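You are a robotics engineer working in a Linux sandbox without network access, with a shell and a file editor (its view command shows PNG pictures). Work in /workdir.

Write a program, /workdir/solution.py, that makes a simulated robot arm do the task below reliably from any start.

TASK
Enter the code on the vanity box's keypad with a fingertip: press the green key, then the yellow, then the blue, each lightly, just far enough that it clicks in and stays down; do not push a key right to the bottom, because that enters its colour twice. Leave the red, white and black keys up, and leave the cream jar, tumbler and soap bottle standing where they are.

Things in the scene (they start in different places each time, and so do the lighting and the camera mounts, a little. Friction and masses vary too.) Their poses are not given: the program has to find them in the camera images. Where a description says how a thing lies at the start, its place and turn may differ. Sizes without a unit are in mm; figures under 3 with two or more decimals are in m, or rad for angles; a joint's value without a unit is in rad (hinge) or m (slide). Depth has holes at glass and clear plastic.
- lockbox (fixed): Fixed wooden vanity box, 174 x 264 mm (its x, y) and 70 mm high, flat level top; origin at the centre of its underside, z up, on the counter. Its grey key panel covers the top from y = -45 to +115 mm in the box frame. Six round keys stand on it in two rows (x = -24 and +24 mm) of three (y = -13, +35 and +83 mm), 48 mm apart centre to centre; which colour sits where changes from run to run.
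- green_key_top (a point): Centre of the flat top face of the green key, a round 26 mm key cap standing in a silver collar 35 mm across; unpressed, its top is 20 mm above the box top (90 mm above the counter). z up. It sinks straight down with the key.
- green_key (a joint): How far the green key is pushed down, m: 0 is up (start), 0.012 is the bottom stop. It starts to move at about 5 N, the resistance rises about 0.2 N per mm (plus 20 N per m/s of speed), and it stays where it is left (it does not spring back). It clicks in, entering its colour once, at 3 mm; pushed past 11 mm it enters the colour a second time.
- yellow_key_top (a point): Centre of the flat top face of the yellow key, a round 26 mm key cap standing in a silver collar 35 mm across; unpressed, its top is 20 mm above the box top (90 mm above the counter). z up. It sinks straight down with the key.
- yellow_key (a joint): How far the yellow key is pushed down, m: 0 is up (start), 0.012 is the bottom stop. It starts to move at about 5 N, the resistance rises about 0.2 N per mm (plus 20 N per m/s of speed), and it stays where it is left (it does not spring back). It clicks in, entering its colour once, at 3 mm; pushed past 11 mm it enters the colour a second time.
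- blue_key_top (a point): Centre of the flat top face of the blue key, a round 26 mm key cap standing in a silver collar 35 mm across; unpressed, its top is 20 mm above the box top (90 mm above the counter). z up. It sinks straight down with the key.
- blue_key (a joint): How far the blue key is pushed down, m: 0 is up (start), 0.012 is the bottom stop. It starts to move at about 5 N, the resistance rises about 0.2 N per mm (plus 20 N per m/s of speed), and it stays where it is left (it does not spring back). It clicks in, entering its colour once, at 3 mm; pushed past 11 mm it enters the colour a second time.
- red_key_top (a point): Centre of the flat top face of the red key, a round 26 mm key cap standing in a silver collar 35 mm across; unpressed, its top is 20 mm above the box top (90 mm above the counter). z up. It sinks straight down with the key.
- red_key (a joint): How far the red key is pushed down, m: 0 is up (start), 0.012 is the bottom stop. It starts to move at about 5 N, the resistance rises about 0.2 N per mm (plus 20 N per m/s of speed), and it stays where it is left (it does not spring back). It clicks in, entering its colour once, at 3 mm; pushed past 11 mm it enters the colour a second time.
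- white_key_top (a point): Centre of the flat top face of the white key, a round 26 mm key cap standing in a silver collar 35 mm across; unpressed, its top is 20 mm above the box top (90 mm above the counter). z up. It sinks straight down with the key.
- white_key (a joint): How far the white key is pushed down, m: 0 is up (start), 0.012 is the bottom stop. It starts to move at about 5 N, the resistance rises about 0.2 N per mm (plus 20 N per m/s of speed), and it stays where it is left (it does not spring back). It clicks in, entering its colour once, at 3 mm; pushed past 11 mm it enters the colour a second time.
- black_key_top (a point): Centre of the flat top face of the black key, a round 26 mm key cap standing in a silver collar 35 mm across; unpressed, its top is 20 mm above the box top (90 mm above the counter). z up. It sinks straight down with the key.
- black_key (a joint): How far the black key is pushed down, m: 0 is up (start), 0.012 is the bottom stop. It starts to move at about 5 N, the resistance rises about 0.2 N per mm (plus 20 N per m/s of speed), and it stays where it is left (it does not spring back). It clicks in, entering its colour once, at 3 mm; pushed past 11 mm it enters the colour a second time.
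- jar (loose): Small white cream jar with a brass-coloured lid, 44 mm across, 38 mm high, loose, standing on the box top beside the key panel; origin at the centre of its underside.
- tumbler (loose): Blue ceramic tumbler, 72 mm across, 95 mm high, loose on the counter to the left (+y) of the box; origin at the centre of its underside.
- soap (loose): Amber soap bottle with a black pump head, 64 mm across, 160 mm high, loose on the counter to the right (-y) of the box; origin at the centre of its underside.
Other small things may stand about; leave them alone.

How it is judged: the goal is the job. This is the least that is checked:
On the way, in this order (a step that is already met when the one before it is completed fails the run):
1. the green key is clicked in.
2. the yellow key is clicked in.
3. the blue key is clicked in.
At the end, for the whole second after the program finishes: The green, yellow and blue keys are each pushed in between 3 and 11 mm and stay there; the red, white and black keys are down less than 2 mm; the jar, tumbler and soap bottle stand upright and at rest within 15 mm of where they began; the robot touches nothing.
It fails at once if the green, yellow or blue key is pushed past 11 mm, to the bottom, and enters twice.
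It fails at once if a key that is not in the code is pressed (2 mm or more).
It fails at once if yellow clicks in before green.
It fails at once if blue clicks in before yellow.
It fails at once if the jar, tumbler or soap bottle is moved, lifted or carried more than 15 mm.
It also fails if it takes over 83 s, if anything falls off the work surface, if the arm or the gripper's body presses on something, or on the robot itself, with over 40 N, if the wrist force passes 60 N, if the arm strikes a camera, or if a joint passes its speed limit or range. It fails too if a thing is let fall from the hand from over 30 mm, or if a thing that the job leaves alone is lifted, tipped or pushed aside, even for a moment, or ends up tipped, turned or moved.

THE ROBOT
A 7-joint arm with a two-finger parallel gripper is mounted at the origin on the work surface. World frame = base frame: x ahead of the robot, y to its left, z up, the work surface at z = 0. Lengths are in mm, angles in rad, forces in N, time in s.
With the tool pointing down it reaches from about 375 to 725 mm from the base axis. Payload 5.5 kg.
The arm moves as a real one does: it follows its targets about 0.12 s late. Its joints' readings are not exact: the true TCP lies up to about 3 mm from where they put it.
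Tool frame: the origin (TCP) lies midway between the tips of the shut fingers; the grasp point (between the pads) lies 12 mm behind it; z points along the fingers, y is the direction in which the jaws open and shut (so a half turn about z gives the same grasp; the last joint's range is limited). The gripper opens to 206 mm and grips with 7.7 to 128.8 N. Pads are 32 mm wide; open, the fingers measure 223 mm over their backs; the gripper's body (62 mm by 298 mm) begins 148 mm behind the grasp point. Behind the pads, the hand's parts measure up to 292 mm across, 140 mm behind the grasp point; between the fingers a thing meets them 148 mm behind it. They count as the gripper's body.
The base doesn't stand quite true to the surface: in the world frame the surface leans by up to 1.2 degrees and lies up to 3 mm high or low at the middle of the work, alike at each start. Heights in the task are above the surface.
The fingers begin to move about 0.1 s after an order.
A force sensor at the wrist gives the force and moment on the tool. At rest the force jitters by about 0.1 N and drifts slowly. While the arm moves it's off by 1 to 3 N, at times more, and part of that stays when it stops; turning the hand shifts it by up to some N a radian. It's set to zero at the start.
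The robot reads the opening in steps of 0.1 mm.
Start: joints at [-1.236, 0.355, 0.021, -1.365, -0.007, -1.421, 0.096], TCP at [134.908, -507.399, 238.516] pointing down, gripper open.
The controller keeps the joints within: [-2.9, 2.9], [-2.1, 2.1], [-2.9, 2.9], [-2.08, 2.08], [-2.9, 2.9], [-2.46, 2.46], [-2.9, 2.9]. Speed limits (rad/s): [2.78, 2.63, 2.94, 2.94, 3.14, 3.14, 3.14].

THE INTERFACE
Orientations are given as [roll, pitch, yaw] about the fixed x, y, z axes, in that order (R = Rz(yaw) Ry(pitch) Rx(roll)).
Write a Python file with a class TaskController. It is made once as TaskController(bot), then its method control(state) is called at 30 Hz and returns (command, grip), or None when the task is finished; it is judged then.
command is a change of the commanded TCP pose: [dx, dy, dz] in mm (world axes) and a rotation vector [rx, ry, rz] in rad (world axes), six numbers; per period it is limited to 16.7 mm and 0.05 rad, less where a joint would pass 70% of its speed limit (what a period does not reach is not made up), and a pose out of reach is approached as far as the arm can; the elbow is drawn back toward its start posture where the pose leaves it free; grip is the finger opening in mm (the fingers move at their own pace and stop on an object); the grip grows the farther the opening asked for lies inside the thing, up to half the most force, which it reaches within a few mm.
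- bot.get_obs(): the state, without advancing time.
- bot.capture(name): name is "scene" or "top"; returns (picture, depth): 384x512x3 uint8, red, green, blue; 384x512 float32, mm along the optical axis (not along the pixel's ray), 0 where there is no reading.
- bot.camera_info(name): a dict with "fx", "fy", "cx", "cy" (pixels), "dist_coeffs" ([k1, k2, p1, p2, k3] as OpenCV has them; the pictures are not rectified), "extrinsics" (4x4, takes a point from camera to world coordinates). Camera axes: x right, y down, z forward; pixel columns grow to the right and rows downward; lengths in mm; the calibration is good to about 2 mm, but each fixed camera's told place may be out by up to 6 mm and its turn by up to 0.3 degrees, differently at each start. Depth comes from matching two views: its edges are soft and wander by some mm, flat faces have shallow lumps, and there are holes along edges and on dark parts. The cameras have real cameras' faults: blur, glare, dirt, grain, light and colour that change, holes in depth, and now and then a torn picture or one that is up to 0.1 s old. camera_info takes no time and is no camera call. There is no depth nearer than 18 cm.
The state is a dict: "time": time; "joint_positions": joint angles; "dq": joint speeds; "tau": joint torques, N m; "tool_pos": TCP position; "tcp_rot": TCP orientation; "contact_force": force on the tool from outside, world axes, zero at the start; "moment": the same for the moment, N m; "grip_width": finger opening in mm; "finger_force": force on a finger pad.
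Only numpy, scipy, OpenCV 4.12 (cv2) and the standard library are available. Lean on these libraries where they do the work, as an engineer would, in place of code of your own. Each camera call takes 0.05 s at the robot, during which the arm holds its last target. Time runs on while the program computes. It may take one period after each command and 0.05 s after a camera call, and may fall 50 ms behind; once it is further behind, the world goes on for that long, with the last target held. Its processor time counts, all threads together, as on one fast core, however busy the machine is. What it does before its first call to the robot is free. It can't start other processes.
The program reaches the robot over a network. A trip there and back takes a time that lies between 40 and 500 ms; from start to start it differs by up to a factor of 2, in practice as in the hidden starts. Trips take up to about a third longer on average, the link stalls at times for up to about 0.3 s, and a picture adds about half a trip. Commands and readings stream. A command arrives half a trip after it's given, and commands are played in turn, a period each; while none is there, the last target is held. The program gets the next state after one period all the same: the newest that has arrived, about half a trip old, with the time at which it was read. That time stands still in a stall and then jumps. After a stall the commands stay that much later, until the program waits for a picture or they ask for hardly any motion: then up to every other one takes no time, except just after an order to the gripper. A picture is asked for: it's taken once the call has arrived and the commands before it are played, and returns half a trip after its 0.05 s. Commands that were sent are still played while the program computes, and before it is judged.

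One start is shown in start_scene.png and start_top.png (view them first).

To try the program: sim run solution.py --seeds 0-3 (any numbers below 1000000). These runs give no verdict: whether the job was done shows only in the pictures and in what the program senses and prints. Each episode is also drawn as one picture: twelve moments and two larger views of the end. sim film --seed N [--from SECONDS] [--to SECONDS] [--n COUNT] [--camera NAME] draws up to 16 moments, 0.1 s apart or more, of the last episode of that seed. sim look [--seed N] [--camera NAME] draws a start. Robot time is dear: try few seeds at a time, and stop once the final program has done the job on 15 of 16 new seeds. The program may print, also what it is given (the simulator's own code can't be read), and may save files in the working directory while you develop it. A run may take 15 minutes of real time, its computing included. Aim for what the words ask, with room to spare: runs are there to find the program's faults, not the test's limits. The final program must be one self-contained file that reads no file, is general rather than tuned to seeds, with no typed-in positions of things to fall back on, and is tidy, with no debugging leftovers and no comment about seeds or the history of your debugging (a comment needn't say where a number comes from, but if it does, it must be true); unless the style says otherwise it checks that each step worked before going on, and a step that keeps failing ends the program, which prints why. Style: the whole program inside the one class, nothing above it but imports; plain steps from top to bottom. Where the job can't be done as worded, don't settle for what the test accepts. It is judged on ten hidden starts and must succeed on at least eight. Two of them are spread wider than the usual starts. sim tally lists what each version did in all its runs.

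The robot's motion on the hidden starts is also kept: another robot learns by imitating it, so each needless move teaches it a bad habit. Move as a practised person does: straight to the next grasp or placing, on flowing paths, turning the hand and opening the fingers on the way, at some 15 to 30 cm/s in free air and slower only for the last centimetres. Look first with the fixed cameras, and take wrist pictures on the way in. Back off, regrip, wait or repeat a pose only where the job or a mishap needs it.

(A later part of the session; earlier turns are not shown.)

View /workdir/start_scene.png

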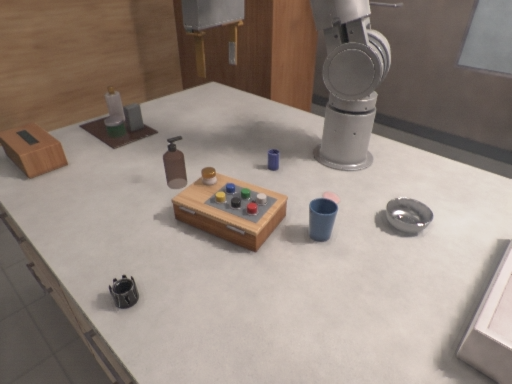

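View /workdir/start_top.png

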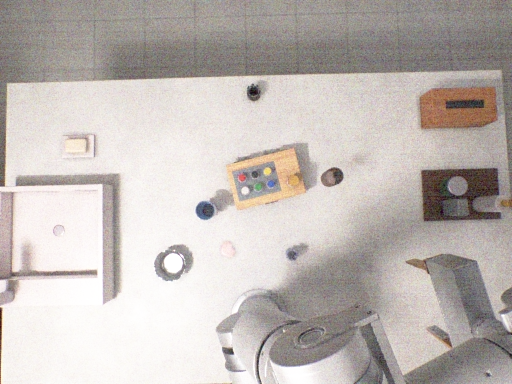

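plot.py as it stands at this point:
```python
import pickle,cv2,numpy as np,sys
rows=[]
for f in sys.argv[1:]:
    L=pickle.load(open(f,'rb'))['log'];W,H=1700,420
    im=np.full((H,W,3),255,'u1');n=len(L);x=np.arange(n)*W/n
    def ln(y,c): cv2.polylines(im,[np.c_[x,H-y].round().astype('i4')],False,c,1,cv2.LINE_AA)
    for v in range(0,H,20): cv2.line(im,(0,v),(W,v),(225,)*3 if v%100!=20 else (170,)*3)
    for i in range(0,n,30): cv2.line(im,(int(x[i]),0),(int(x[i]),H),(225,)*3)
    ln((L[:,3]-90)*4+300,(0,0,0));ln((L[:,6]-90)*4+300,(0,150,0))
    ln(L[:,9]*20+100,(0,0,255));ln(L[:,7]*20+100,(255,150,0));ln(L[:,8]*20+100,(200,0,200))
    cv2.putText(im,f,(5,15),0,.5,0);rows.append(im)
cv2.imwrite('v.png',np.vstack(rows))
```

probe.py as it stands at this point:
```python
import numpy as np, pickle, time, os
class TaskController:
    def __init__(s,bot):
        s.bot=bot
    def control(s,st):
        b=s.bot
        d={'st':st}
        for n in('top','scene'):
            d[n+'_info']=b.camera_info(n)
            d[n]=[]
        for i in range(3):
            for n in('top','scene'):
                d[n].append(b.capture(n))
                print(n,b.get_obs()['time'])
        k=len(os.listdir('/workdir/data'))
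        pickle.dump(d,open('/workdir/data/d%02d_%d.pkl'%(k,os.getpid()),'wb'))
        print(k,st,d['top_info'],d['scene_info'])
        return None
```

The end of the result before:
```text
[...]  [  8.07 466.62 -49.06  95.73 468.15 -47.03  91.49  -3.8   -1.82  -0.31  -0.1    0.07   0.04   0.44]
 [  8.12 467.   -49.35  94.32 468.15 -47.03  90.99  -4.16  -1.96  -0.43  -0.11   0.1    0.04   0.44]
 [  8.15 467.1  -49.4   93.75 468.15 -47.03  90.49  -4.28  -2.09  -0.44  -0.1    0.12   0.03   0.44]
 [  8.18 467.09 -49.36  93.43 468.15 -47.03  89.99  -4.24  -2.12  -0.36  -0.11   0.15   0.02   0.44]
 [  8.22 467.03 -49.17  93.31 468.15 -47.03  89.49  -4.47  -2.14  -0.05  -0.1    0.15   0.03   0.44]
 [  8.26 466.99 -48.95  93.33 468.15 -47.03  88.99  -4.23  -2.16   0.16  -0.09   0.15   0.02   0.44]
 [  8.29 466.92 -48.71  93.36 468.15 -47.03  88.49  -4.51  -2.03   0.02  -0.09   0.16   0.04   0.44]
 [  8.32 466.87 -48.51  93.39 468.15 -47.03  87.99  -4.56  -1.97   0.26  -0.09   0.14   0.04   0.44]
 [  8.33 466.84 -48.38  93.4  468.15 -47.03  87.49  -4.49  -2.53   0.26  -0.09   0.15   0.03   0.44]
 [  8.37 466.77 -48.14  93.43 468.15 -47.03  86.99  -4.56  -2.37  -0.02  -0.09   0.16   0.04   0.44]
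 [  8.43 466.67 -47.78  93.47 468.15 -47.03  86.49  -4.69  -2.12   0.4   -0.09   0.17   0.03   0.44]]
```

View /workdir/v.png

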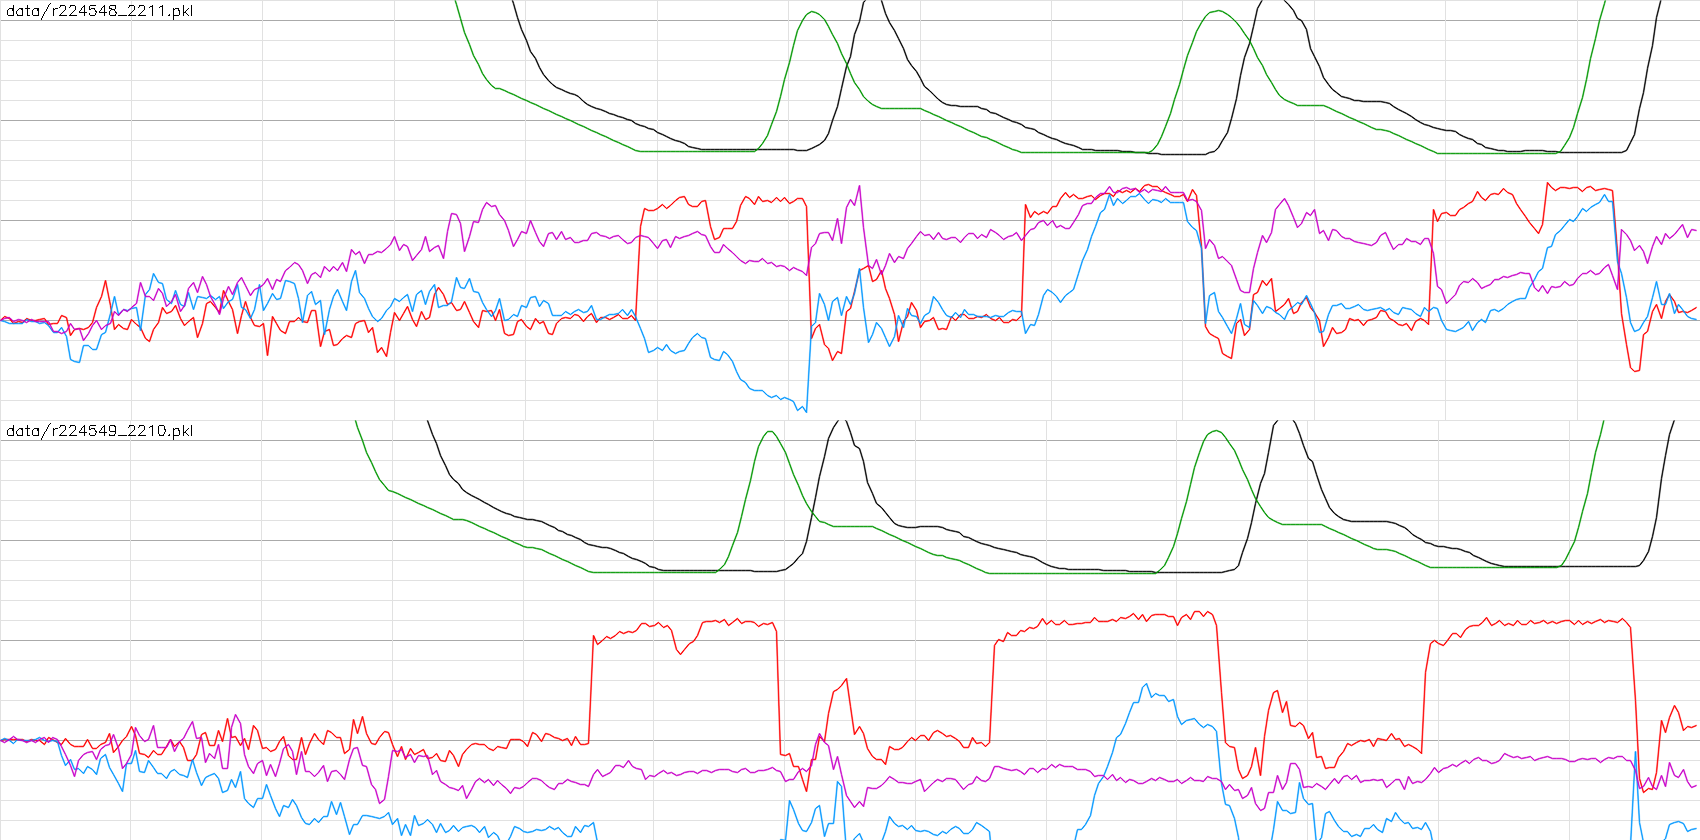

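```bash
cd /workdir; cat > kin.py <<'E'
import pickle,glob,numpy as np,cv2
from scipy.spatial.transform import Rotation as R
np.set_printoptions(precision=2,suppress=True,linewidth=200)
L=np.vstack([pickle.load(open(f,'rb'))['log'] for f in glob.glob('data/r*.pkl')])
q=L[:,17:24];p=L[:,1:4]
print(q.min(0),q.max(0))
A=[]
for a in q:
    r2=R.from_euler('ZY',a[:2]);r4=r2*R.from_euler('ZY',[a[2],-a[3]])
    A.append(np.c_[[0,0,1],r2.apply([0,0,1]),r4.apply([0,0,1])])
A=np.vstack(A);x,res,*_=np.linalg.lstsq(A,p.ravel(),rcond=None);print(x,np.sqrt(res/len(A)))
for z in(83,130,238):
    h=z-x[0]
    print(z,np.sqrt((x[1]+x[2])**2-h*h),np.sqrt(x[1]**2+x[2]**2+2*x[1]*x[2]*np.cos(2.08)-h*h))
E
python kin.py
cat > ends.py <<'E'
import pickle,cv2,numpy as np,sys
T=[]
for f in sys.argv[1:]:
    d=pickle.load(open(f,'rb'));I=d['scene_info'];M=np.linalg.inv(I['extrinsics']);L=d['log']
    c=L[(L[:,3]<86),1:3].mean(0) if (L[:,3]<86).any() else L[-1,1:3]
    p=M@[*c,95,1];u=I['fx']*p[0]/p[2]+I['cx'];v=I['fy']*p[1]/p[2]+I['cy']
    t=np.hstack([cv2.resize(cv2.getRectSubPix(np.ascontiguousarray(x[0][...,::-1]),(90,76),(u,v)),None,fx=5,fy=5,interpolation=cv2.INTER_CUBIC) for x in(d['scene'][0],d['scene_end'])])
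    cv2.putText(t,f[5:],(5,15),0,.5,(0,0,255));T.append(t)
if len(T)%2:T.append(T[0]*0)
cv2.imwrite('e.png',np.vstack([np.hstack(T[i:i+2]) for i in range(0,len(T),2)]))
E
python ends.py data/r*.pkl; sim film --seed 1 --from 5.5 --to 13 --n 4 --camera scene
```

View /workdir/e.png

```text
[-1.24  0.13 -0.05 -1.79 -0.21 -1.42 -0.  ] [ 0.46  0.64  0.45 -1.26  0.02 -0.96  0.24]
[-208.59  526.65  347.71] [28.06]
83 824.2991595127073 367.0084139152032
130 806.132938160034 324.1548788738596
238 751.6981540484045 142.39447429930817
picture: /workdir/pics/part_0_1.png
```

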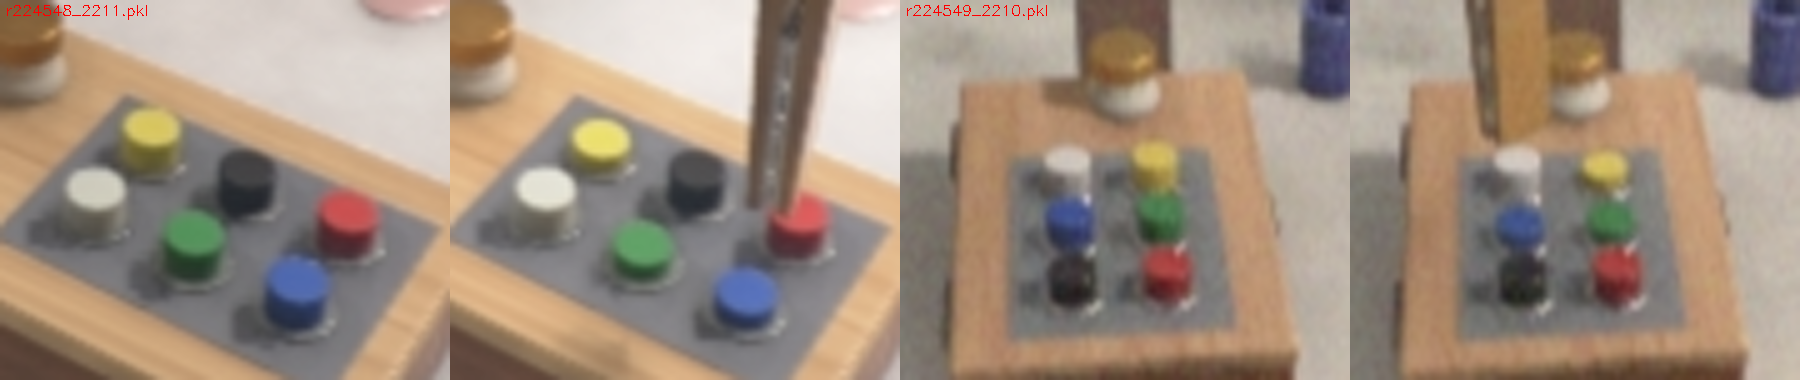

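```bash
cd /workdir; cat > solution.py <<'E'
import cv2
import numpy as np
from scipy import interpolate, ndimage, optimize
from scipy.spatial.transform import Rotation


class TaskController:
    """Enters the code on the keypad with the tips of the shut fingers.

    The fixed cameras give each key's place; the wrist force gives the height of its face.
    Lengths are in mm, forces in N, times in s.
    """

    CODE = ("green", "yellow", "blue")
    COLOURS = {"green": (75, 135, 85), "yellow": (200, 180, 90), "blue": (70, 88, 155),
               "red": (170, 70, 70), "white": (195, 195, 195), "black": (62, 60, 60)}
    KEY_GRID = np.array([(x, y) for x in (-24.0, 24.0) for y in (-13.0, 35.0, 83.0)])
    BOX_HALF_SIZE = (87.0, 132.0)
    BOX_HEIGHT = 70.0
    KEY_HEIGHT = 90.0

    LOOKS = 4               # rounds of pictures before giving up
    SAME_KEY = 22.0         # two sightings nearer than this are of the same key
    SEEN_DOUBT = 8.0        # error allowed for in a key's height known only from pictures
    FELT_DOUBT = 1.5        # the same once another key has been touched

    PERIOD = 1 / 30
    TRAVEL_SPEED = 280.0
    ACCELERATION = 600.0
    BRAKING = 300.0
    FEEL_SPEED = 12.0       # on to a key whose height is known only from pictures
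    PRESS_SPEED = 20.0
    PRESS_DEPTH = 6.5       # a key clicks at 3 and enters twice at 11
    CLICKED_DEPTH = 4.5
    TOUCH_FORCE = 2.5       # half of what moves a key
    BLOCKED_FORCE = 20.0
    PATIENCE = 6.0          # longest time for one press or one wait

    def __init__(self, bot):
        self.bot = bot
        self.state = None
        self.target = None          # commanded TCP position
        self.idle_forces = [0.0]    # upward force read just above the keys, touching nothing
        self.steps = self.run()

    def control(self, state):
        self.state = state
        try:
            return next(self.steps, None)
        except RuntimeError as reason:
            print(f"Stopped: {reason}")
            return None

    # ---- The job ----

    def run(self):
        self.target = np.array(self.state["tool_pos"], float)
        keys = self.find_keys()

        height_error, doubt = 0.0, self.SEEN_DOUBT
        for colour in self.CODE:
            key = keys[colour] + [0, 0, height_error]
            if colour == self.CODE[0]:
                speed = self.FEEL_SPEED
                yield from self.swing_to(key + [0, 0, doubt + 2], speed)
                yield from self.wait_for(lambda: self.state["grip_width"] < 3, "the fingers did not shut")
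            else:
                speed = self.PRESS_SPEED
                yield from self.hop_to(key + [0, 0, doubt + 4], speed)
            try:
                face, spread = yield from self.press(colour, key, doubt, speed)
            except RuntimeError:
                yield from self.lift_off()
                raise
            height_error, doubt = face - keys[colour][2], self.FELT_DOUBT + spread

        yield from self.lift_off()
        print("Code entered.")

    # ---- Pressing ----

    def press(self, colour, key, doubt, speed):
        """Push a key in. Returns the height its face had, and how far out that may be.

        Readings come late, so the target is never set more than PRESS_DEPTH below the highest
        place the face can still be: no delay or stall can then drive the key to the bottom.
        """
        highest, lowest = key[2] + doubt, key[2] - doubt
        face, first_touch, read_at = highest, None, None
        for _ in range(round(self.PATIENCE / self.PERIOD)):
            tip, force = self.state["tool_pos"], self.state["contact_force"][2]
            at_key = np.linalg.norm(tip[:2] - key[:2]) < 8 and tip[2] < key[2] + doubt + 3
            if at_key and self.state["time"] != read_at:
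                read_at = self.state["time"]
                push = force - np.median(self.idle_forces[-15:])
                if push > self.BLOCKED_FORCE:
                    raise RuntimeError(f"the {colour} key does not give way ({push:.0f} N)")
                if push > self.TOUCH_FORCE:
                    if first_touch is None:
                        first_touch = tip[2]
                    face = (highest + min(highest, max(first_touch, lowest))) / 2
                    if face - tip[2] > self.CLICKED_DEPTH:
                        print(f"The {colour} key is in: followed {face - tip[2]:.1f} mm down at {push:.1f} N.")
                        return face, highest - face
                elif first_touch is None or tip[2] > first_touch - 2:
                    # Still in free air; a force that faded this soon was sensor noise.
                    first_touch = None
                    face = highest = min(highest, tip[2])
                    self.idle_forces.append(force)
            to_go = self.target[2] - (max(face, lowest) - self.PRESS_DEPTH)
            yield self.command(self.target - [0, 0, np.clip(0.6 * to_go, 0, speed * self.PERIOD)])
        raise RuntimeError(f"the {colour} key was not felt to go in")

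    # ---- Moving ----

    def swing_to(self, point, end_speed):
        """Swing round the base at the start height, above the bottle, and curve down to a point."""
        start = self.target
        swing = np.arctan2(point[1], point[0]) - np.arctan2(start[1], start[0])
        bend = Rotation.from_rotvec([0, 0, swing / 2]).apply(start)
        yield from self.glide([bend, [point[0], point[1], start[2]], point], end_speed, swing)

    def hop_to(self, point, end_speed):
        """Rise straight off one key and arch over the others to a point above the next."""
        yield from self.glide([self.target + [0, 0, 42], point + [0, 0, 30], point], end_speed)

    def lift_off(self):
        clear = self.target[2] + 25
        yield from self.glide([self.target + [0, 0, 60]])
        yield from self.wait_for(lambda: self.state["tool_pos"][2] > clear, "the hand did not come clear")

    def glide(self, control_points, end_speed=0.0, turn=0.0):
        """Follow a Bezier curve from the present target, turning the hand about z on the way."""
        curve = interpolate.BPoly(np.array([self.target, *control_points])[:, None], [0, 1])
        points = curve(np.linspace(0, 1, 400))
        arc = np.r_[0, np.cumsum(np.linalg.norm(np.diff(points, axis=0), axis=1))]
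        point_at, length = interpolate.interp1d(arc, points, axis=0), arc[-1]
        done = speed = turned = 0.0
        while done < length:
            braking_speed = np.sqrt(end_speed ** 2 + 2 * self.BRAKING * (length - done))
            speed = min(speed + self.ACCELERATION * self.PERIOD, self.TRAVEL_SPEED, braking_speed)
            done = min(done + speed * self.PERIOD, length)
            angle = turn * (1 - np.cos(np.pi * done / length)) / 2
            yield self.command(point_at(done), angle - turned)
            turned = angle

    def wait_for(self, condition, failure):
        for _ in range(round(self.PATIENCE / self.PERIOD)):
            if condition():
                return
            yield self.command(self.target)
        raise RuntimeError(failure)

    def command(self, point, turn=0.0):
        """One period's command: move the target to a point, with the fingers shut."""
        change, self.target = point - self.target, point
        return [*change, 0.0, 0.0, turn], 0.0

    # ---- Seeing ----

    def find_keys(self):
        """The centre of each key's face, by colour, from two sightings that agree."""
        sightings = {"top": [], "scene": []}
        for _ in range(self.LOOKS):
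            for camera, seen in sightings.items():
                keys = self.look(camera)
                if keys is not None:
                    seen.append(keys)
            pairs = [(a, b) for a in sightings["top"] for b in sightings["scene"]]
            if keys := self.agreed_keys(pairs):
                return keys
        working = [seen for seen in sightings.values() if len(seen) > 1]
        if len(working) == 1 and (keys := self.agreed_keys([working[0][-2:]])):
            print("Only one camera shows the keypad clearly; going by that one.")
            return keys
        raise RuntimeError("the cameras gave no consistent view of the keypad")

    def agreed_keys(self, pairs):
        for a, b in pairs:
            if np.linalg.norm((a - b)[:, :2], axis=1).max() < self.SAME_KEY:
                keys = (a + b) / 2
                # The nominal height is about as good as a camera's, so it gets a third of the say.
                keys[:, 2] += (self.KEY_HEIGHT - keys[:, 2].mean()) / 3
                return dict(zip(self.COLOURS, keys))
        return None

    def look(self, camera):
        """The six keys' faces in the order of COLOURS, or None if the picture is not clear."""
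        picture, depth = self.bot.capture(camera)
        info = self.bot.camera_info(camera)
        lens = (np.array([[info["fx"], 0, info["cx"]], [0, info["fy"], info["cy"]], [0, 0, 1]]),
                np.array(info["dist_coeffs"], float))
        pose = np.array(info["extrinsics"], float)

        pixels = np.dstack(np.indices(depth.shape)[::-1]).astype(np.float32)
        rays = cv2.undistortPoints(pixels.reshape(-1, 1, 2), *lens).reshape(pixels.shape)
        cloud = np.dstack([rays * depth[..., None], depth]) @ pose[:3, :3].T + pose[:3, 3]
        counter = self.fit_counter(cloud[depth > 0])
        if counter is None:
            return None

        def from_above(image, xy, height):
            """Resample an image over a grid of places at a height above the counter."""
            points = (np.dstack([xy, counter(xy) + height]) - pose[:3, 3]) @ pose[:3, :3]
            where, _ = cv2.projectPoints(points.reshape(-1, 3), np.zeros(3), np.zeros(3), *lens)
            return cv2.remap(image, where.reshape(xy.shape).astype(np.float32), None, cv2.INTER_LINEAR)

        heights = cloud[..., 2] - counter(cloud[..., :2])
        box_high = np.where(abs(heights - (self.BOX_HEIGHT + self.KEY_HEIGHT) / 2) < 25, 1, -1) * (depth > 0)
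        centre, yaw = self.find_box(box_high.astype(np.float32), from_above)
        places, colours = self.find_caps(picture, from_above, centre, yaw)
        order = self.match_colours(colours)
        if order is None:
            return None
        return np.c_[places, counter(places) + self.KEY_HEIGHT][order]

    def fit_counter(self, points):
        """The counter's height as a function of (x, y), from the points ahead of the robot."""
        ahead = (points[:, 0] > 200) & (np.hypot(points[:, 0], points[:, 1]) < 800)
        points = points[ahead & (abs(points[:, 2]) < 35)][::9]
        if len(points) < 200:
            return None
        terms = np.c_[points[:, :2], np.ones(len(points))]
        plane = optimize.least_squares(lambda p: terms @ p - points[:, 2], [0, 0, np.median(points[:, 2])],
                                       jac=lambda p: terms.copy(), loss="cauchy", f_scale=3, x_scale="jac").x
        return lambda xy: xy @ plane[:2] + plane[2]

    def find_box(self, box_high, from_above):
        """Centre and yaw (but for a half turn) of the box-sized rectangle standing box high."""
        cell = 6.0
        places = self.grid(cell, 75, 125) + [500, 0]
        top_view = from_above(box_high, places, self.BOX_HEIGHT)
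        in_reach = abs(np.linalg.norm(places, axis=-1) - 550) < 260
        fits = []
        for yaw in np.radians(np.arange(-90, 90, 5)):
            outside = (abs(self.grid(cell, 30, 30) @ self.turn(yaw)) - self.BOX_HALF_SIZE).max(axis=-1)
            outline = np.select([outside < 0, outside < 24], [1.0, -1.0])
            scores = cv2.filter2D(top_view, -1, outline, borderType=cv2.BORDER_CONSTANT)[in_reach]
            fits.append((scores.max(), places[in_reach][scores.argmax()], yaw))
        return max(fits, key=lambda fit: fit[0])[1:]

    def find_caps(self, picture, from_above, centre, yaw):
        """Places and colours of the caps: the key grid laid where six discs stand out best."""
        cell, half = 2.0, 70
        view = from_above(picture, self.grid(cell, half, half) + centre, self.KEY_HEIGHT - 1).astype(np.float32)
        radius = np.linalg.norm(self.grid(cell, 12, 12), axis=-1)
        cap, surround = radius <= 12, radius.clip(17, 24) == radius
        lab = cv2.cvtColor(view / 255, cv2.COLOR_RGB2Lab) * [0.4, 1, 1]  # shadows count for less than hue
        contrast = np.linalg.norm(cv2.filter2D(lab, -1, cap / cap.sum() - surround / surround.sum()), axis=-1)

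        def sample(image, offsets):
            return ndimage.map_coordinates(image, np.moveaxis(offsets / cell + half, -1, 0), order=1)

        yaws = yaw + np.radians(np.r_[-7:7.1:0.5, 173:187.1:0.5])
        shifts = self.grid(1.0, 12, 12).reshape(-1, 1, 2)
        layouts = np.concatenate([self.KEY_GRID @ self.turn(a).T + shifts for a in yaws])
        best = layouts[np.sqrt(sample(contrast, layouts)).sum(axis=1).argmax()]
        colours = np.stack([sample(channel, best) for channel in cv2.split(cv2.blur(view, (7, 7)))], axis=1)
        return best + centre, colours

    def match_colours(self, colours):
        """Which cap has each of COLOURS, or None if the caps do not look like those six."""
        def balanced(rgb):
            """Log colours freed of the light's tint, brightness and contrast."""
            logs = np.log(np.array(rgb, float) + 5)
            logs -= logs.mean(axis=0)
            return logs / (np.linalg.norm(logs) + 1e-9)

        misfit = ((balanced(list(self.COLOURS.values()))[:, None] - balanced(colours)) ** 2).sum(axis=-1)
        names, caps = optimize.linear_sum_assignment(misfit)
        return caps if misfit[names, caps].sum() < 0.25 else None

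    @staticmethod
    def grid(cell, half_x, half_y):
        """An array of (x, y) places round the origin, a cell apart."""
        return cell * np.dstack(np.mgrid[-half_x:half_x + 1, -half_y:half_y + 1])

    @staticmethod
    def turn(angle):
        return Rotation.from_euler("z", angle).as_matrix()[:2, :2]
E
cat > offline.py <<'E'
import pickle,glob,numpy as np,time,sys,cv2
from scipy import optimize
import solution
np.set_printoptions(precision=1,suppress=True,linewidth=200)
orig=optimize.linear_sum_assignment;last=[0]
def lsa(m):
    r=orig(m);last[0]=m[r].sum();return r
optimize.linear_sum_assignment=lsa
class B:
    def capture(s,n): return s.f
    def camera_info(s,n): return s.d[n+'_info']
b=B();c=solution.TaskController(b)
if __name__=='__main__':
  for f in sorted(glob.glob('data/*.pkl')):
    b.d=pickle.load(open(f,'rb'));o=f[5:]+' ';K=[]
    for n in('top','scene'):
        b.f=b.d[n][0];t=time.process_time();k=c.look(n);K.append(k)
        o+=f'{n} mis={last[0]:.3f} t={time.process_time()-t:.2f} n={len(b.d[n])} '
    if all(k is not None for k in K): o+=f'c={K[0].mean(0)} diff={(K[1]-K[0]).mean(0)} max={np.linalg.norm((K[1]-K[0])[:,:2],axis=1).max():.1f}'
    print(o)
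E
python offline.py; python -c "
import pickle,numpy as np,glob
for f in glob.glob('data/r*'):
    L=pickle.load(open(f,'rb'))['log'];print(np.argmax(L[:,13]<3)/30)"
```

```text
d00_884.pkl top mis=0.011 t=0.23 n=3 scene mis=0.021 t=0.13 n=3 c=[ 490.6 -148.5   94.6] diff=[ -7.2   3.2 -13.8] max=8.4
d01_883.pkl top mis=0.011 t=0.13 n=3 scene mis=0.008 t=0.13 n=3 c=[542.6 209.4  87.7] diff=[ 8.  -6.  -4.1] max=10.0
d02_888.pkl top mis=0.022 t=0.15 n=3 scene mis=0.024 t=0.15 n=3 c=[591.1 -87.   86.7] diff=[2.7 8.  3.1] max=8.8
d03_882.pkl top mis=0.056 t=0.14 n=3 scene mis=0.004 t=0.14 n=3 c=[519.5 -26.2  86.4] diff=[-5.2  2.2  8. ] max=6.1
r224548_2211.pkl top mis=0.011 t=0.14 n=1 scene mis=0.009 t=0.15 n=1 c=[542.6 209.4  87.7] diff=[ 7.3 -6.9 -4.2] max=10.5
r224549_2210.pkl top mis=0.056 t=0.14 n=1 scene mis=0.006 t=0.14 n=1 c=[519.5 -26.2  86.4] diff=[-5.2  2.2  8. ] max=6.1
1.3
1.2333333333333334
```

```bash
cd /workdir; mkdir -p old; mv data/r* old/; cat solution.py wrap.txt > dev.py; sim run dev.py --seeds 10-13; python offline.py | grep ^r; python plot.py data/r*.pkl; python ends.py data/r*.pkl
```

View /workdir/v.png

View /workdir/e.png

```text
seed 10: ran (12.72 s, 0.42 s of it while the program computed)
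  peaks (forces smoothed over 0.04 s; joint_speed as a share of its limit): {'wrist_N': 8.85, 'joint_speed': 0.17}
  printed:
    The green key is in: followed 4.8 mm down at 6.3 N.
    The yellow key is in: followed 4.5 mm down at 6.8 N.
    The blue key is in: followed 4.5 mm down at 5.2 N.
    Code entered.
    /workdir/data/r224737_4018.pkl
seed 11: ran (16.3 s, 0.7 s of it while the program computed)
  peaks (forces smoothed over 0.04 s; joint_speed as a share of its limit): {'wrist_N': 8.9, 'joint_speed': 0.17}
  printed:
    The green key is in: followed 5.2 mm down at 5.7 N.
    The yellow key is in: followed 4.5 mm down at 6.3 N.
    The blue key is in: followed 4.9 mm down at 5.4 N.
    Code entered.
    /workdir/data/r224740_4020.pkl
seed 12: ran (15.18 s, 0.42 s of it while the program computed)
  peaks (forces smoothed over 0.04 s; joint_speed as a share of its limit): {'wrist_N': 9.16, 'joint_speed': 0.18}
  printed:
    The green key is in: followed 4.7 mm down at 6.0 N.
    The yellow key is in: followed 4.6 mm down at 6.3 N.
    The blue key is in: followed 4.7 mm down at 6.3 N.
    Code entered.
    /workdir/data/r224738_4021.pkl
seed 13: ran (15.67 s, 0.42 s of it while the program computed)
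  peaks (forces smoothed over 0.04 s; joint_speed as a share of its limit): {'wrist_N': 9.02, 'joint_speed': 0.18}
  printed:
    The green key is in: followed 4.5 mm down at 5.5 N.
    The yellow key is in: followed 4.6 mm down at 5.4 N.
    The blue key is in: followed 5.0 mm down at 5.9 N.
    Code entered.
    /workdir/data/r224738_4022.pkl
seed 10 drawn, picture: /workdir/pics/film_10_10.png
seed 11 drawn, picture: /workdir/pics/film_10_11.png
seed 12 drawn, picture: /workdir/pics/film_10_12.png
seed 13 drawn, picture: /workdir/pics/film_10_13.png
4 run
r224737_4018.pkl top mis=0.008 t=0.14 n=1 scene mis=0.014 t=0.15 n=1 c=[ 508.6 -130.8   87.4] diff=[3.3 7.9 2.2] max=8.9
r224738_4021.pkl top mis=0.014 t=0.14 n=1 scene mis=0.040 t=0.14 n=1 c=[551.2 192.6  89.8] diff=[ 0.  -2.  -7.3] max=2.0
r224738_4022.pkl top mis=0.005 t=0.14 n=1 scene mis=0.002 t=0.14 n=1 c=[653.4 175.9  89.2] diff=[-7.6 -1.  -1.2] max=8.6
r224740_4020.pkl top mis=0.417 t=0.14 n=2 scene mis=0.029 t=0.14 n=2
```

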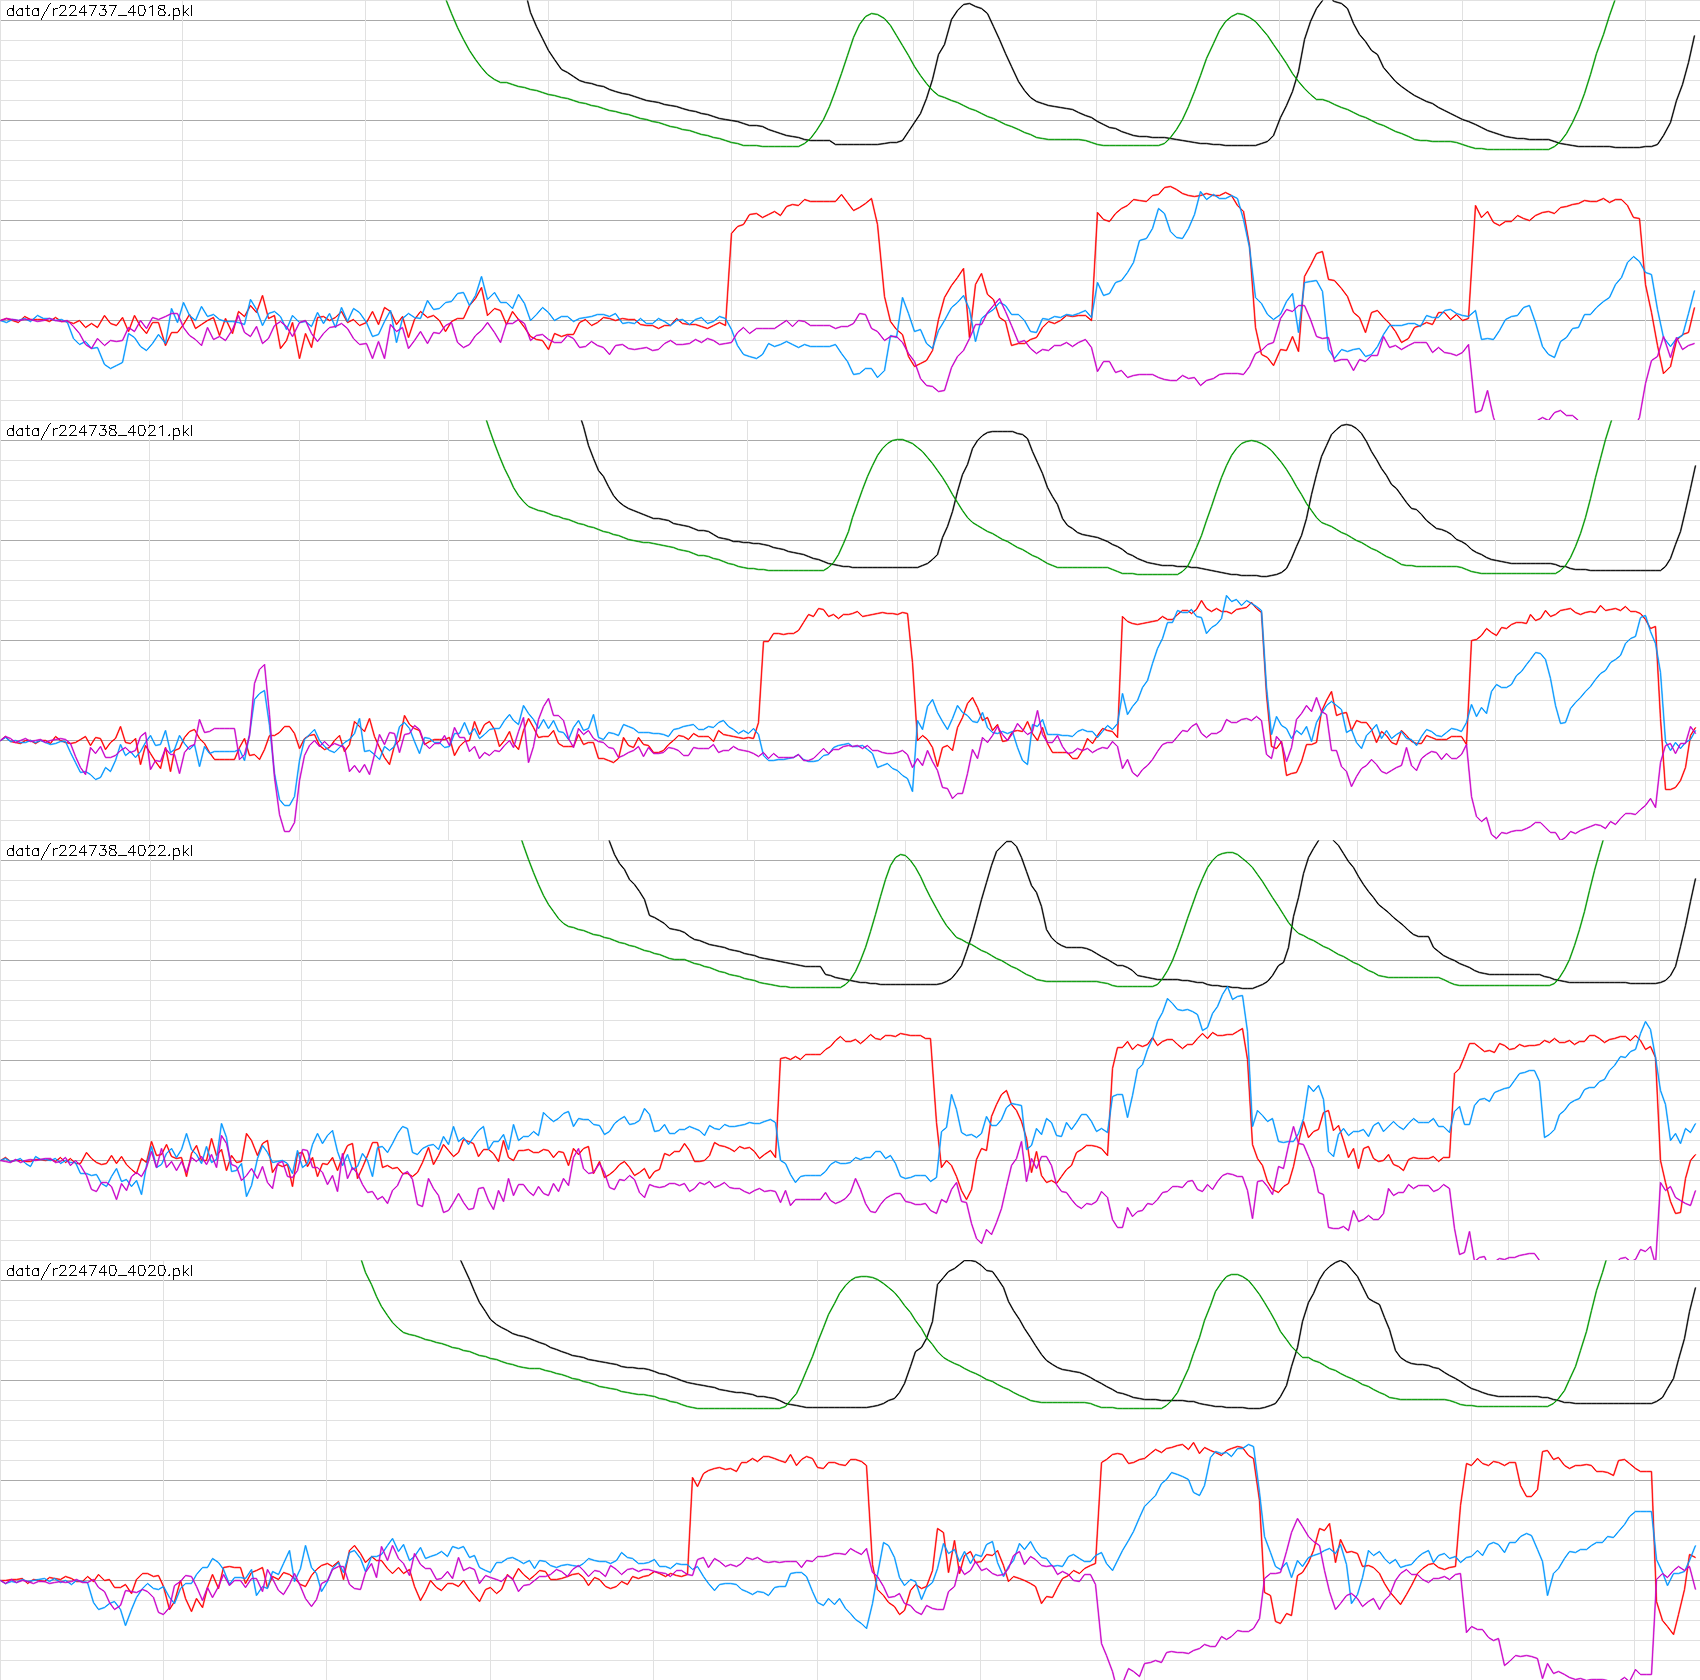

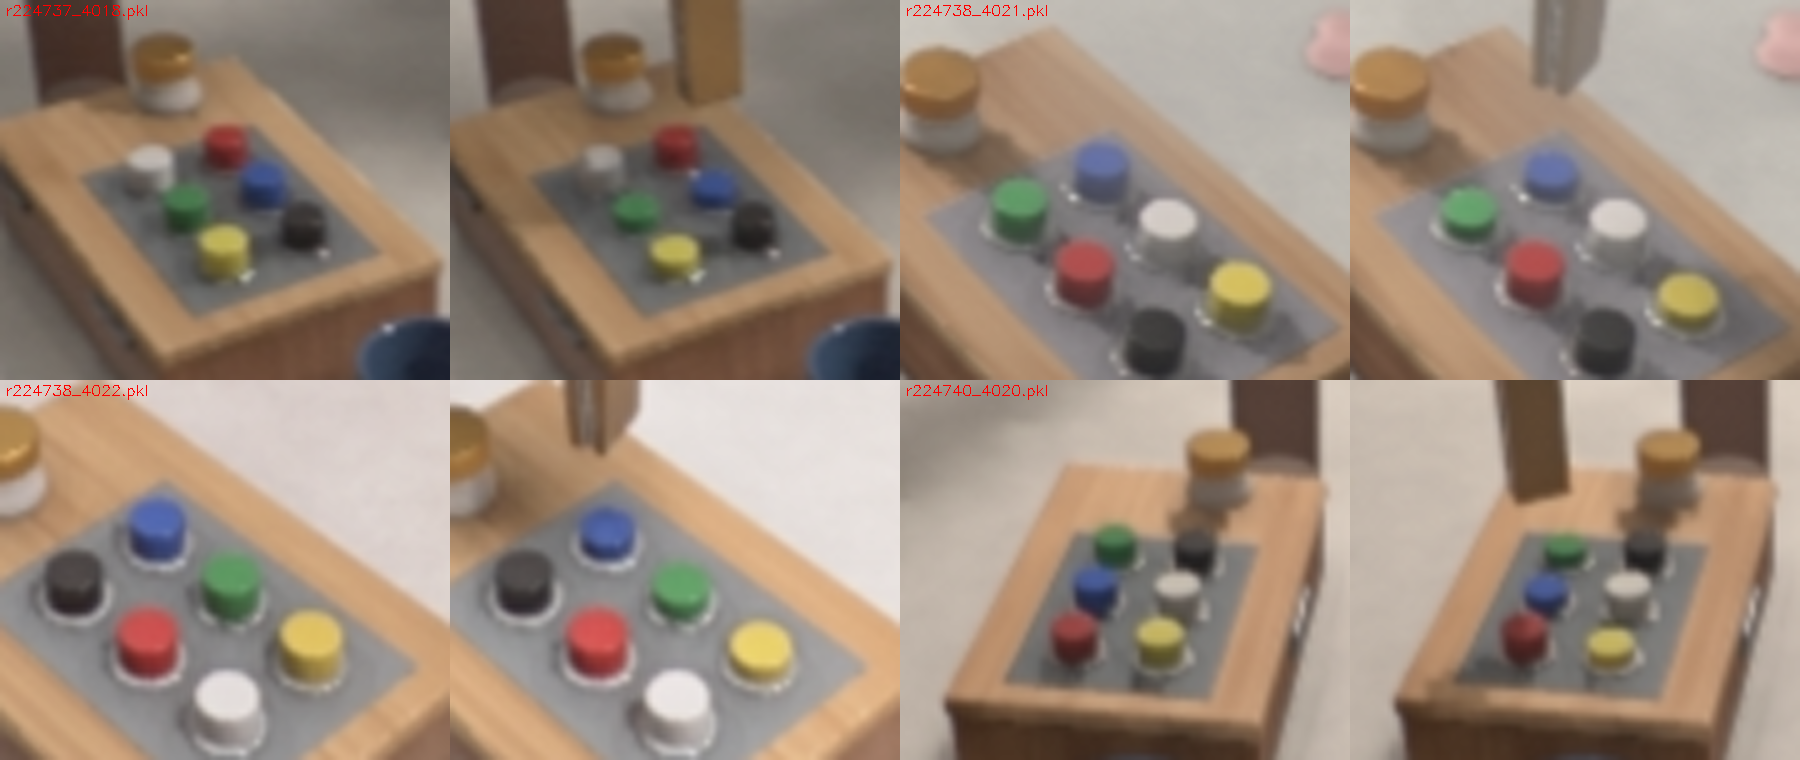

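```bash
cd /workdir; cat > depthcheck.py <<'E'
"""Independent check: how far each cap's face moved between the start and end scene pictures, and the tip's travel under load."""
import pickle,sys,numpy as np,cv2
from offline import b,c
np.set_printoptions(precision=1,suppress=True,linewidth=200)
for f in sys.argv[1:]:
    d=b.d=pickle.load(open(f,'rb'));I=d['scene_info'];T=I['extrinsics'];L=d['log']
    for fr in d['scene'][::-1]:
        b.f=fr;k=c.look('scene')
        if k is not None:break
    if k is None: print(f,'no scene');continue
    K=np.array([[I['fx'],0,I['cx']],[0,I['fy'],I['cy']],[0,0,1]])
    def patch(im,p):
        g=np.dstack([c.grid(1.,18,18),np.zeros((37,37))])+p
        w=cv2.projectPoints(((g-T[:3,3])@T[:3,:3]).reshape(-1,3),np.zeros(3),np.zeros(3),K,I['dist_coeffs'])[0].reshape(37,37,2).astype('f4')
        x=cv2.remap(im,w,None,cv2.INTER_CUBIC).astype(float)
        g=g-p;away=(p-T[:3,3])[:2];m=(np.hypot(g[...,0],g[...,1])<18)&(g[...,:2]@away>0)
        x=x[m];x-=x.mean(0);return x/np.linalg.norm(x)
    zs=np.arange(-3,14,.25);o=[]
    for p in k:
        a=patch(fr[0],p);s=[(a*patch(d['scene_end'][0],p-[0,0,z])).sum() for z in zs];o.append(zs[np.argmax(s)])
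    on=(L[:,9]>3.2)&(L[:,3]<97);e=np.flatnonzero(np.diff(np.r_[0,on,0])).reshape(-1,2)
    tr=[(L[i-1,3]+L[i,3])/2-L[i:j,3].min() for i,j in e if j-i>3]
    print(f[5:],'seen g y b r w k',np.array(o),' felt',np.array(tr),'faces',np.array([L[i,3] for i,j in e if j-i>3]),'t0 %.1f end %.1f'%(L[2,0],L[-1,0]))
E
python depthcheck.py old/* data/r*; python -c "
import pickle,cv2,numpy as np
d=pickle.load(open('data/r224740_4020.pkl','rb'))
cv2.imwrite('v.png',cv2.resize(np.hstack([x[0][...,::-1] for x in d['top']]),None,fx=1.7,fy=1.7))"
```

View /workdir/v.png

```text
224548_2211.pkl seen g y b r w k [ 5.8  5.5  6.5  0.5 -0.2  0. ]  felt [6.4 7.2 6.6] faces [88.7 88.4 88.2] t0 1.1 end 14.0
224549_2210.pkl seen g y b r w k [7.5 6.8 0.5 0.  0.5 0.2]  felt [6.6 6.5 6.4] faces [88.7 88.2 89.6] t0 1.3 end 14.2
r224737_4018.pkl seen g y b r w k [-3.   6.  -3.  -0.2 -0.8 -0.5]  felt [6.  6.5 5.9] faces [90.  89.7 89. ] t0 1.2 end 10.4
r224738_4021.pkl seen g y b r w k [ 5.   7.   6.  -0.2  0.   0. ]  felt [5.9 7.1 5.8] faces [88.9 87.7 87.6] t0 1.4 end 12.6
r224738_4022.pkl seen g y b r w k [ 5.5  6.5  5.2  0.  -0.2 -0.2]  felt [5.9 6.9 5.9] faces [89.7 89.5 89.9] t0 1.6 end 12.7
r224740_4020.pkl seen g y b r w k [ 6.8  7.5  5.2 -1.5  0.   0. ]  felt [6.1 6.5 5.9] faces [89.2 89.2 89.7] t0 3.2 end 13.5
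```

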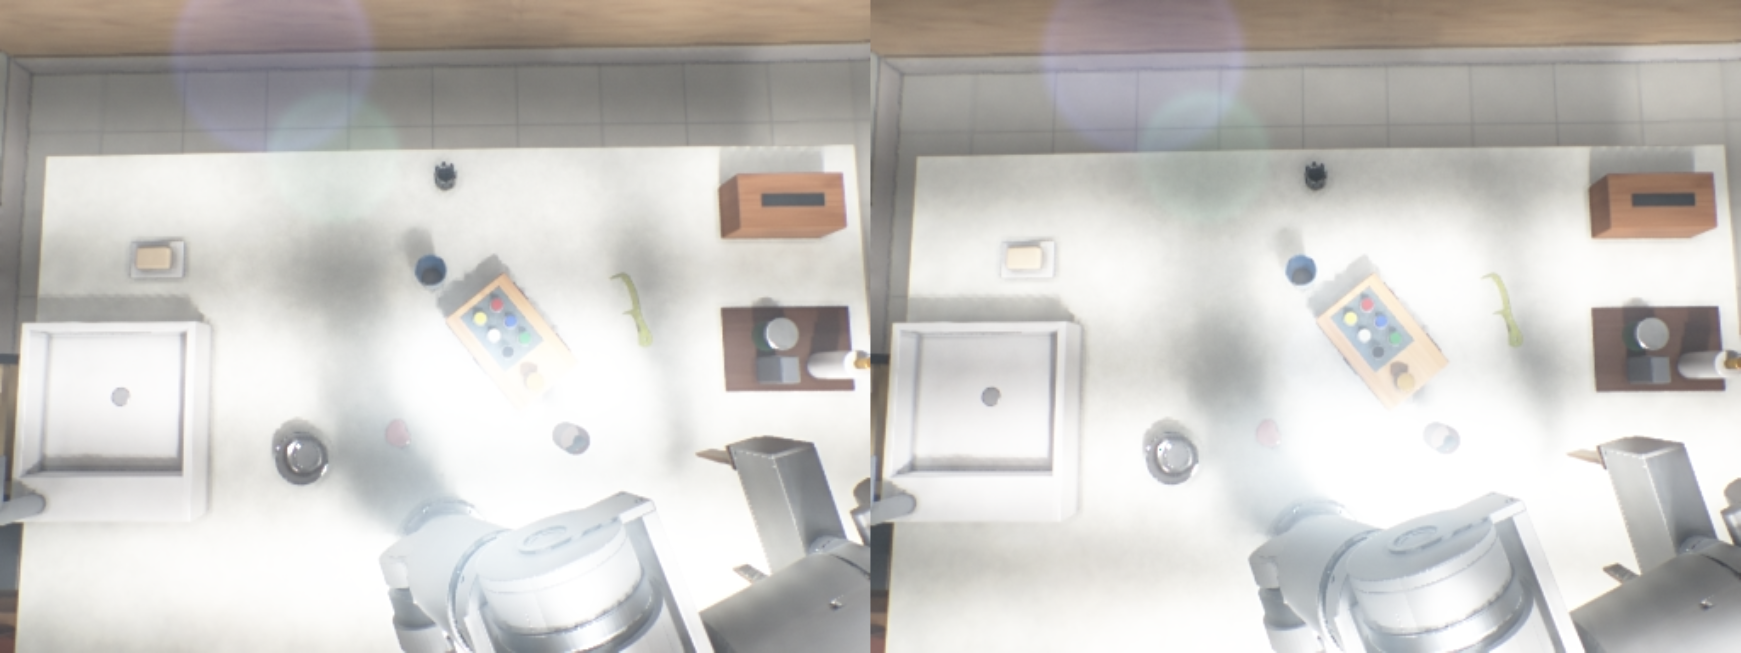

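```bash
cd /workdir; sed -i 's/x=x\[m\];x-=/x=np.log(x[m]+5);x=x-x.mean(1,keepdims=True)*(1 if n<4 else 0);x-=/; s/for p in k:/for n,p in enumerate(k):/' depthcheck.py; python depthcheck.py old/* data/r*; python -c "
import pickle,cv2,numpy as np
from offline import b,c,last
d=b.d=pickle.load(open('data/r224740_4020.pkl','rb'))
fb=c.find_box
def w(*a):
    r=fb(*a);print('box',r[0],np.degrees(r[1]));return r
c.find_box=w
for n in('top','scene'):
  for fr in d[n]:
    b.f=fr;k=c.look(n);print(n,last,None if k is None else k.mean(0))
cv2.imwrite('v.png',cv2.resize(np.hstack([cv2.applyColorMap(np.clip((x[1]-1050),0,255).astype('u1'),cv2.COLORMAP_TURBO) for x in d['top']]),None,fx=1.7,fy=1.7))"
```

View /workdir/v.png

```text
224548_2211.pkl seen g y b r w k [ 6.5  4.5  6.5  0.5 -0.2  0. ]  felt [6.4 7.2 6.6] faces [88.7 88.4 88.2] t0 1.1 end 14.0
224549_2210.pkl seen g y b r w k [0.5 5.5 5.2 0.  0.5 0.5]  felt [6.6 6.5 6.4] faces [88.7 88.2 89.6] t0 1.3 end 14.2
r224737_4018.pkl seen g y b r w k [ 5.8  7.   6.2 -0.2 -0.8 -0.5]  felt [6.  6.5 5.9] faces [90.  89.7 89. ] t0 1.2 end 10.4
r224738_4021.pkl seen g y b r w k [4.5 6.8 5.5 0.2 0.  0.2]  felt [5.9 7.1 5.8] faces [88.9 87.7 87.6] t0 1.4 end 12.6
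r224738_4022.pkl seen g y b r w k [ 5.8  6.2  5.5  0.  -0.2 -0.2]  felt [5.9 6.9 5.9] faces [89.7 89.5 89.9] t0 1.6 end 12.7
r224740_4020.pkl seen g y b r w k [7.5 3.2 4.  0.  0.  0. ]  felt [6.1 6.5 5.9] faces [89.2 89.2 89.7] t0 3.2 end 13.5
box [ 464. -144.] -50.0
top [np.float64(0.41733445078821085)] None
box [ 464. -144.] -50.0
top [np.float64(0.01627303034599735)] [ 488.2 -123.    96.3]
box [ 476. -138.] -50.0
scene [np.float64(0.029412459981636527)] [ 495.2 -125.    88.2]
box [ 476. -138.] -50.0
scene [np.float64(0.02926429964073159)] [ 495.2 -125.    88.3]
```

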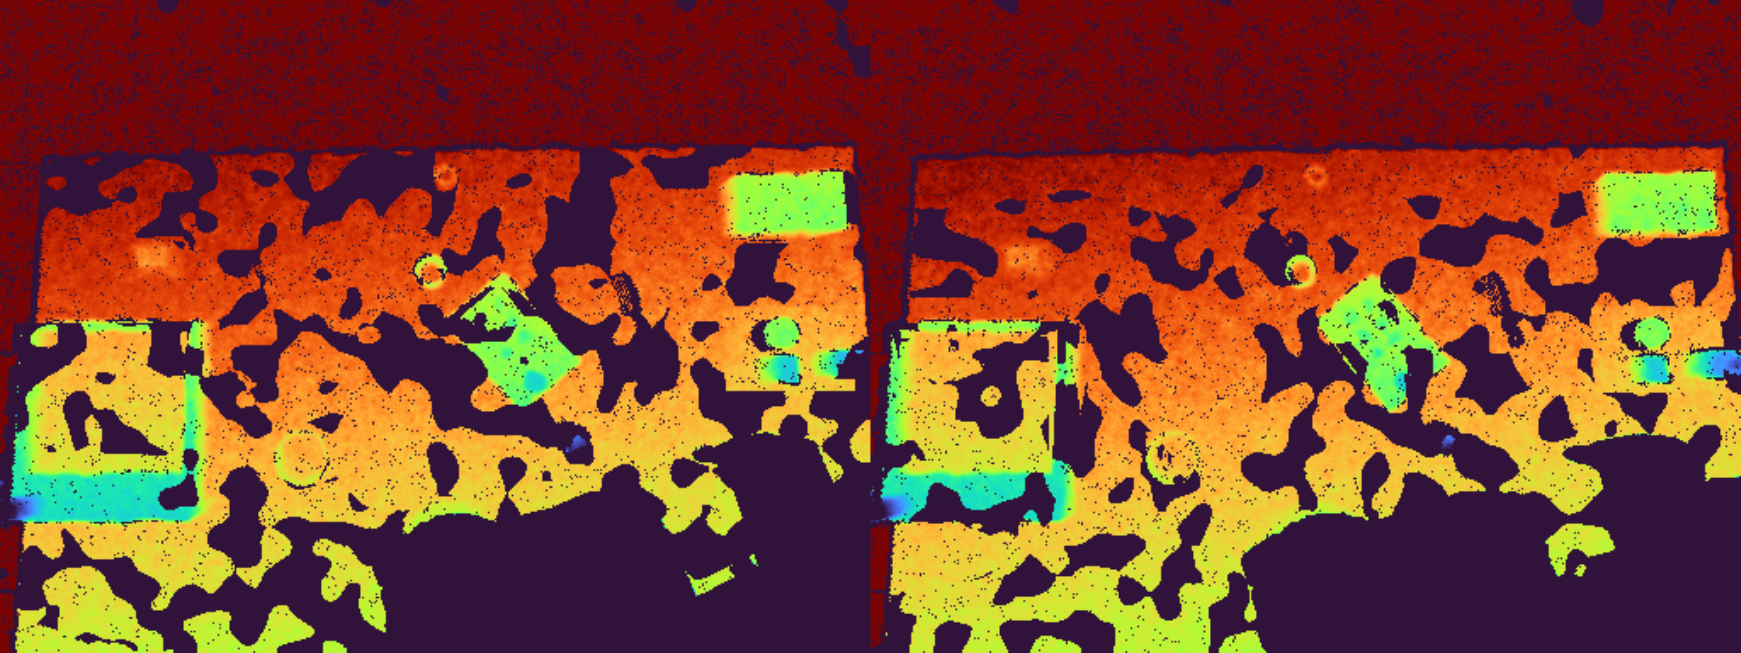

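```bash
cd /workdir; python -c "
import pickle,cv2,numpy as np
from offline import b,c,last
d=b.d=pickle.load(open('data/r224740_4020.pkl','rb'))
fb=c.find_caps
def w(*a):
    r=fb(*a);print(np.c_[r]);return r
c.find_caps=w
for n in('top',):
  for fr in d[n]:
    b.f=fr;k=c.look(n);print(n,last,None if k is None else k.mean(0))
"
```

```text
[[ 436.  -133.1  195.3  206.7  218.5]
 [ 473.8 -103.5  254.   254.5  254.2]
 [ 511.6  -74.   249.9  248.8  193.9]
 [ 465.5 -170.9  191.8  237.5  218.1]
 [ 503.4 -141.4  159.8  186.6  240.8]
 [ 541.2 -111.8  210.8  144.2  151.9]]
top [np.float64(0.41733445078821085)] None
[[ 435.8 -134.5  149.2  157.9  168.5]
 [ 473.1 -104.3  247.7  249.7  249.1]
 [ 510.4  -74.1  251.8  251.3  200.9]
 [ 466.  -171.8  162.9  214.   186.6]
 [ 503.3 -141.6  159.9  186.8  241.4]
 [ 540.6 -111.4  234.8  170.5  178.9]]
top [np.float64(0.01627303034599735)] [ 488.2 -123.    96.3]
```

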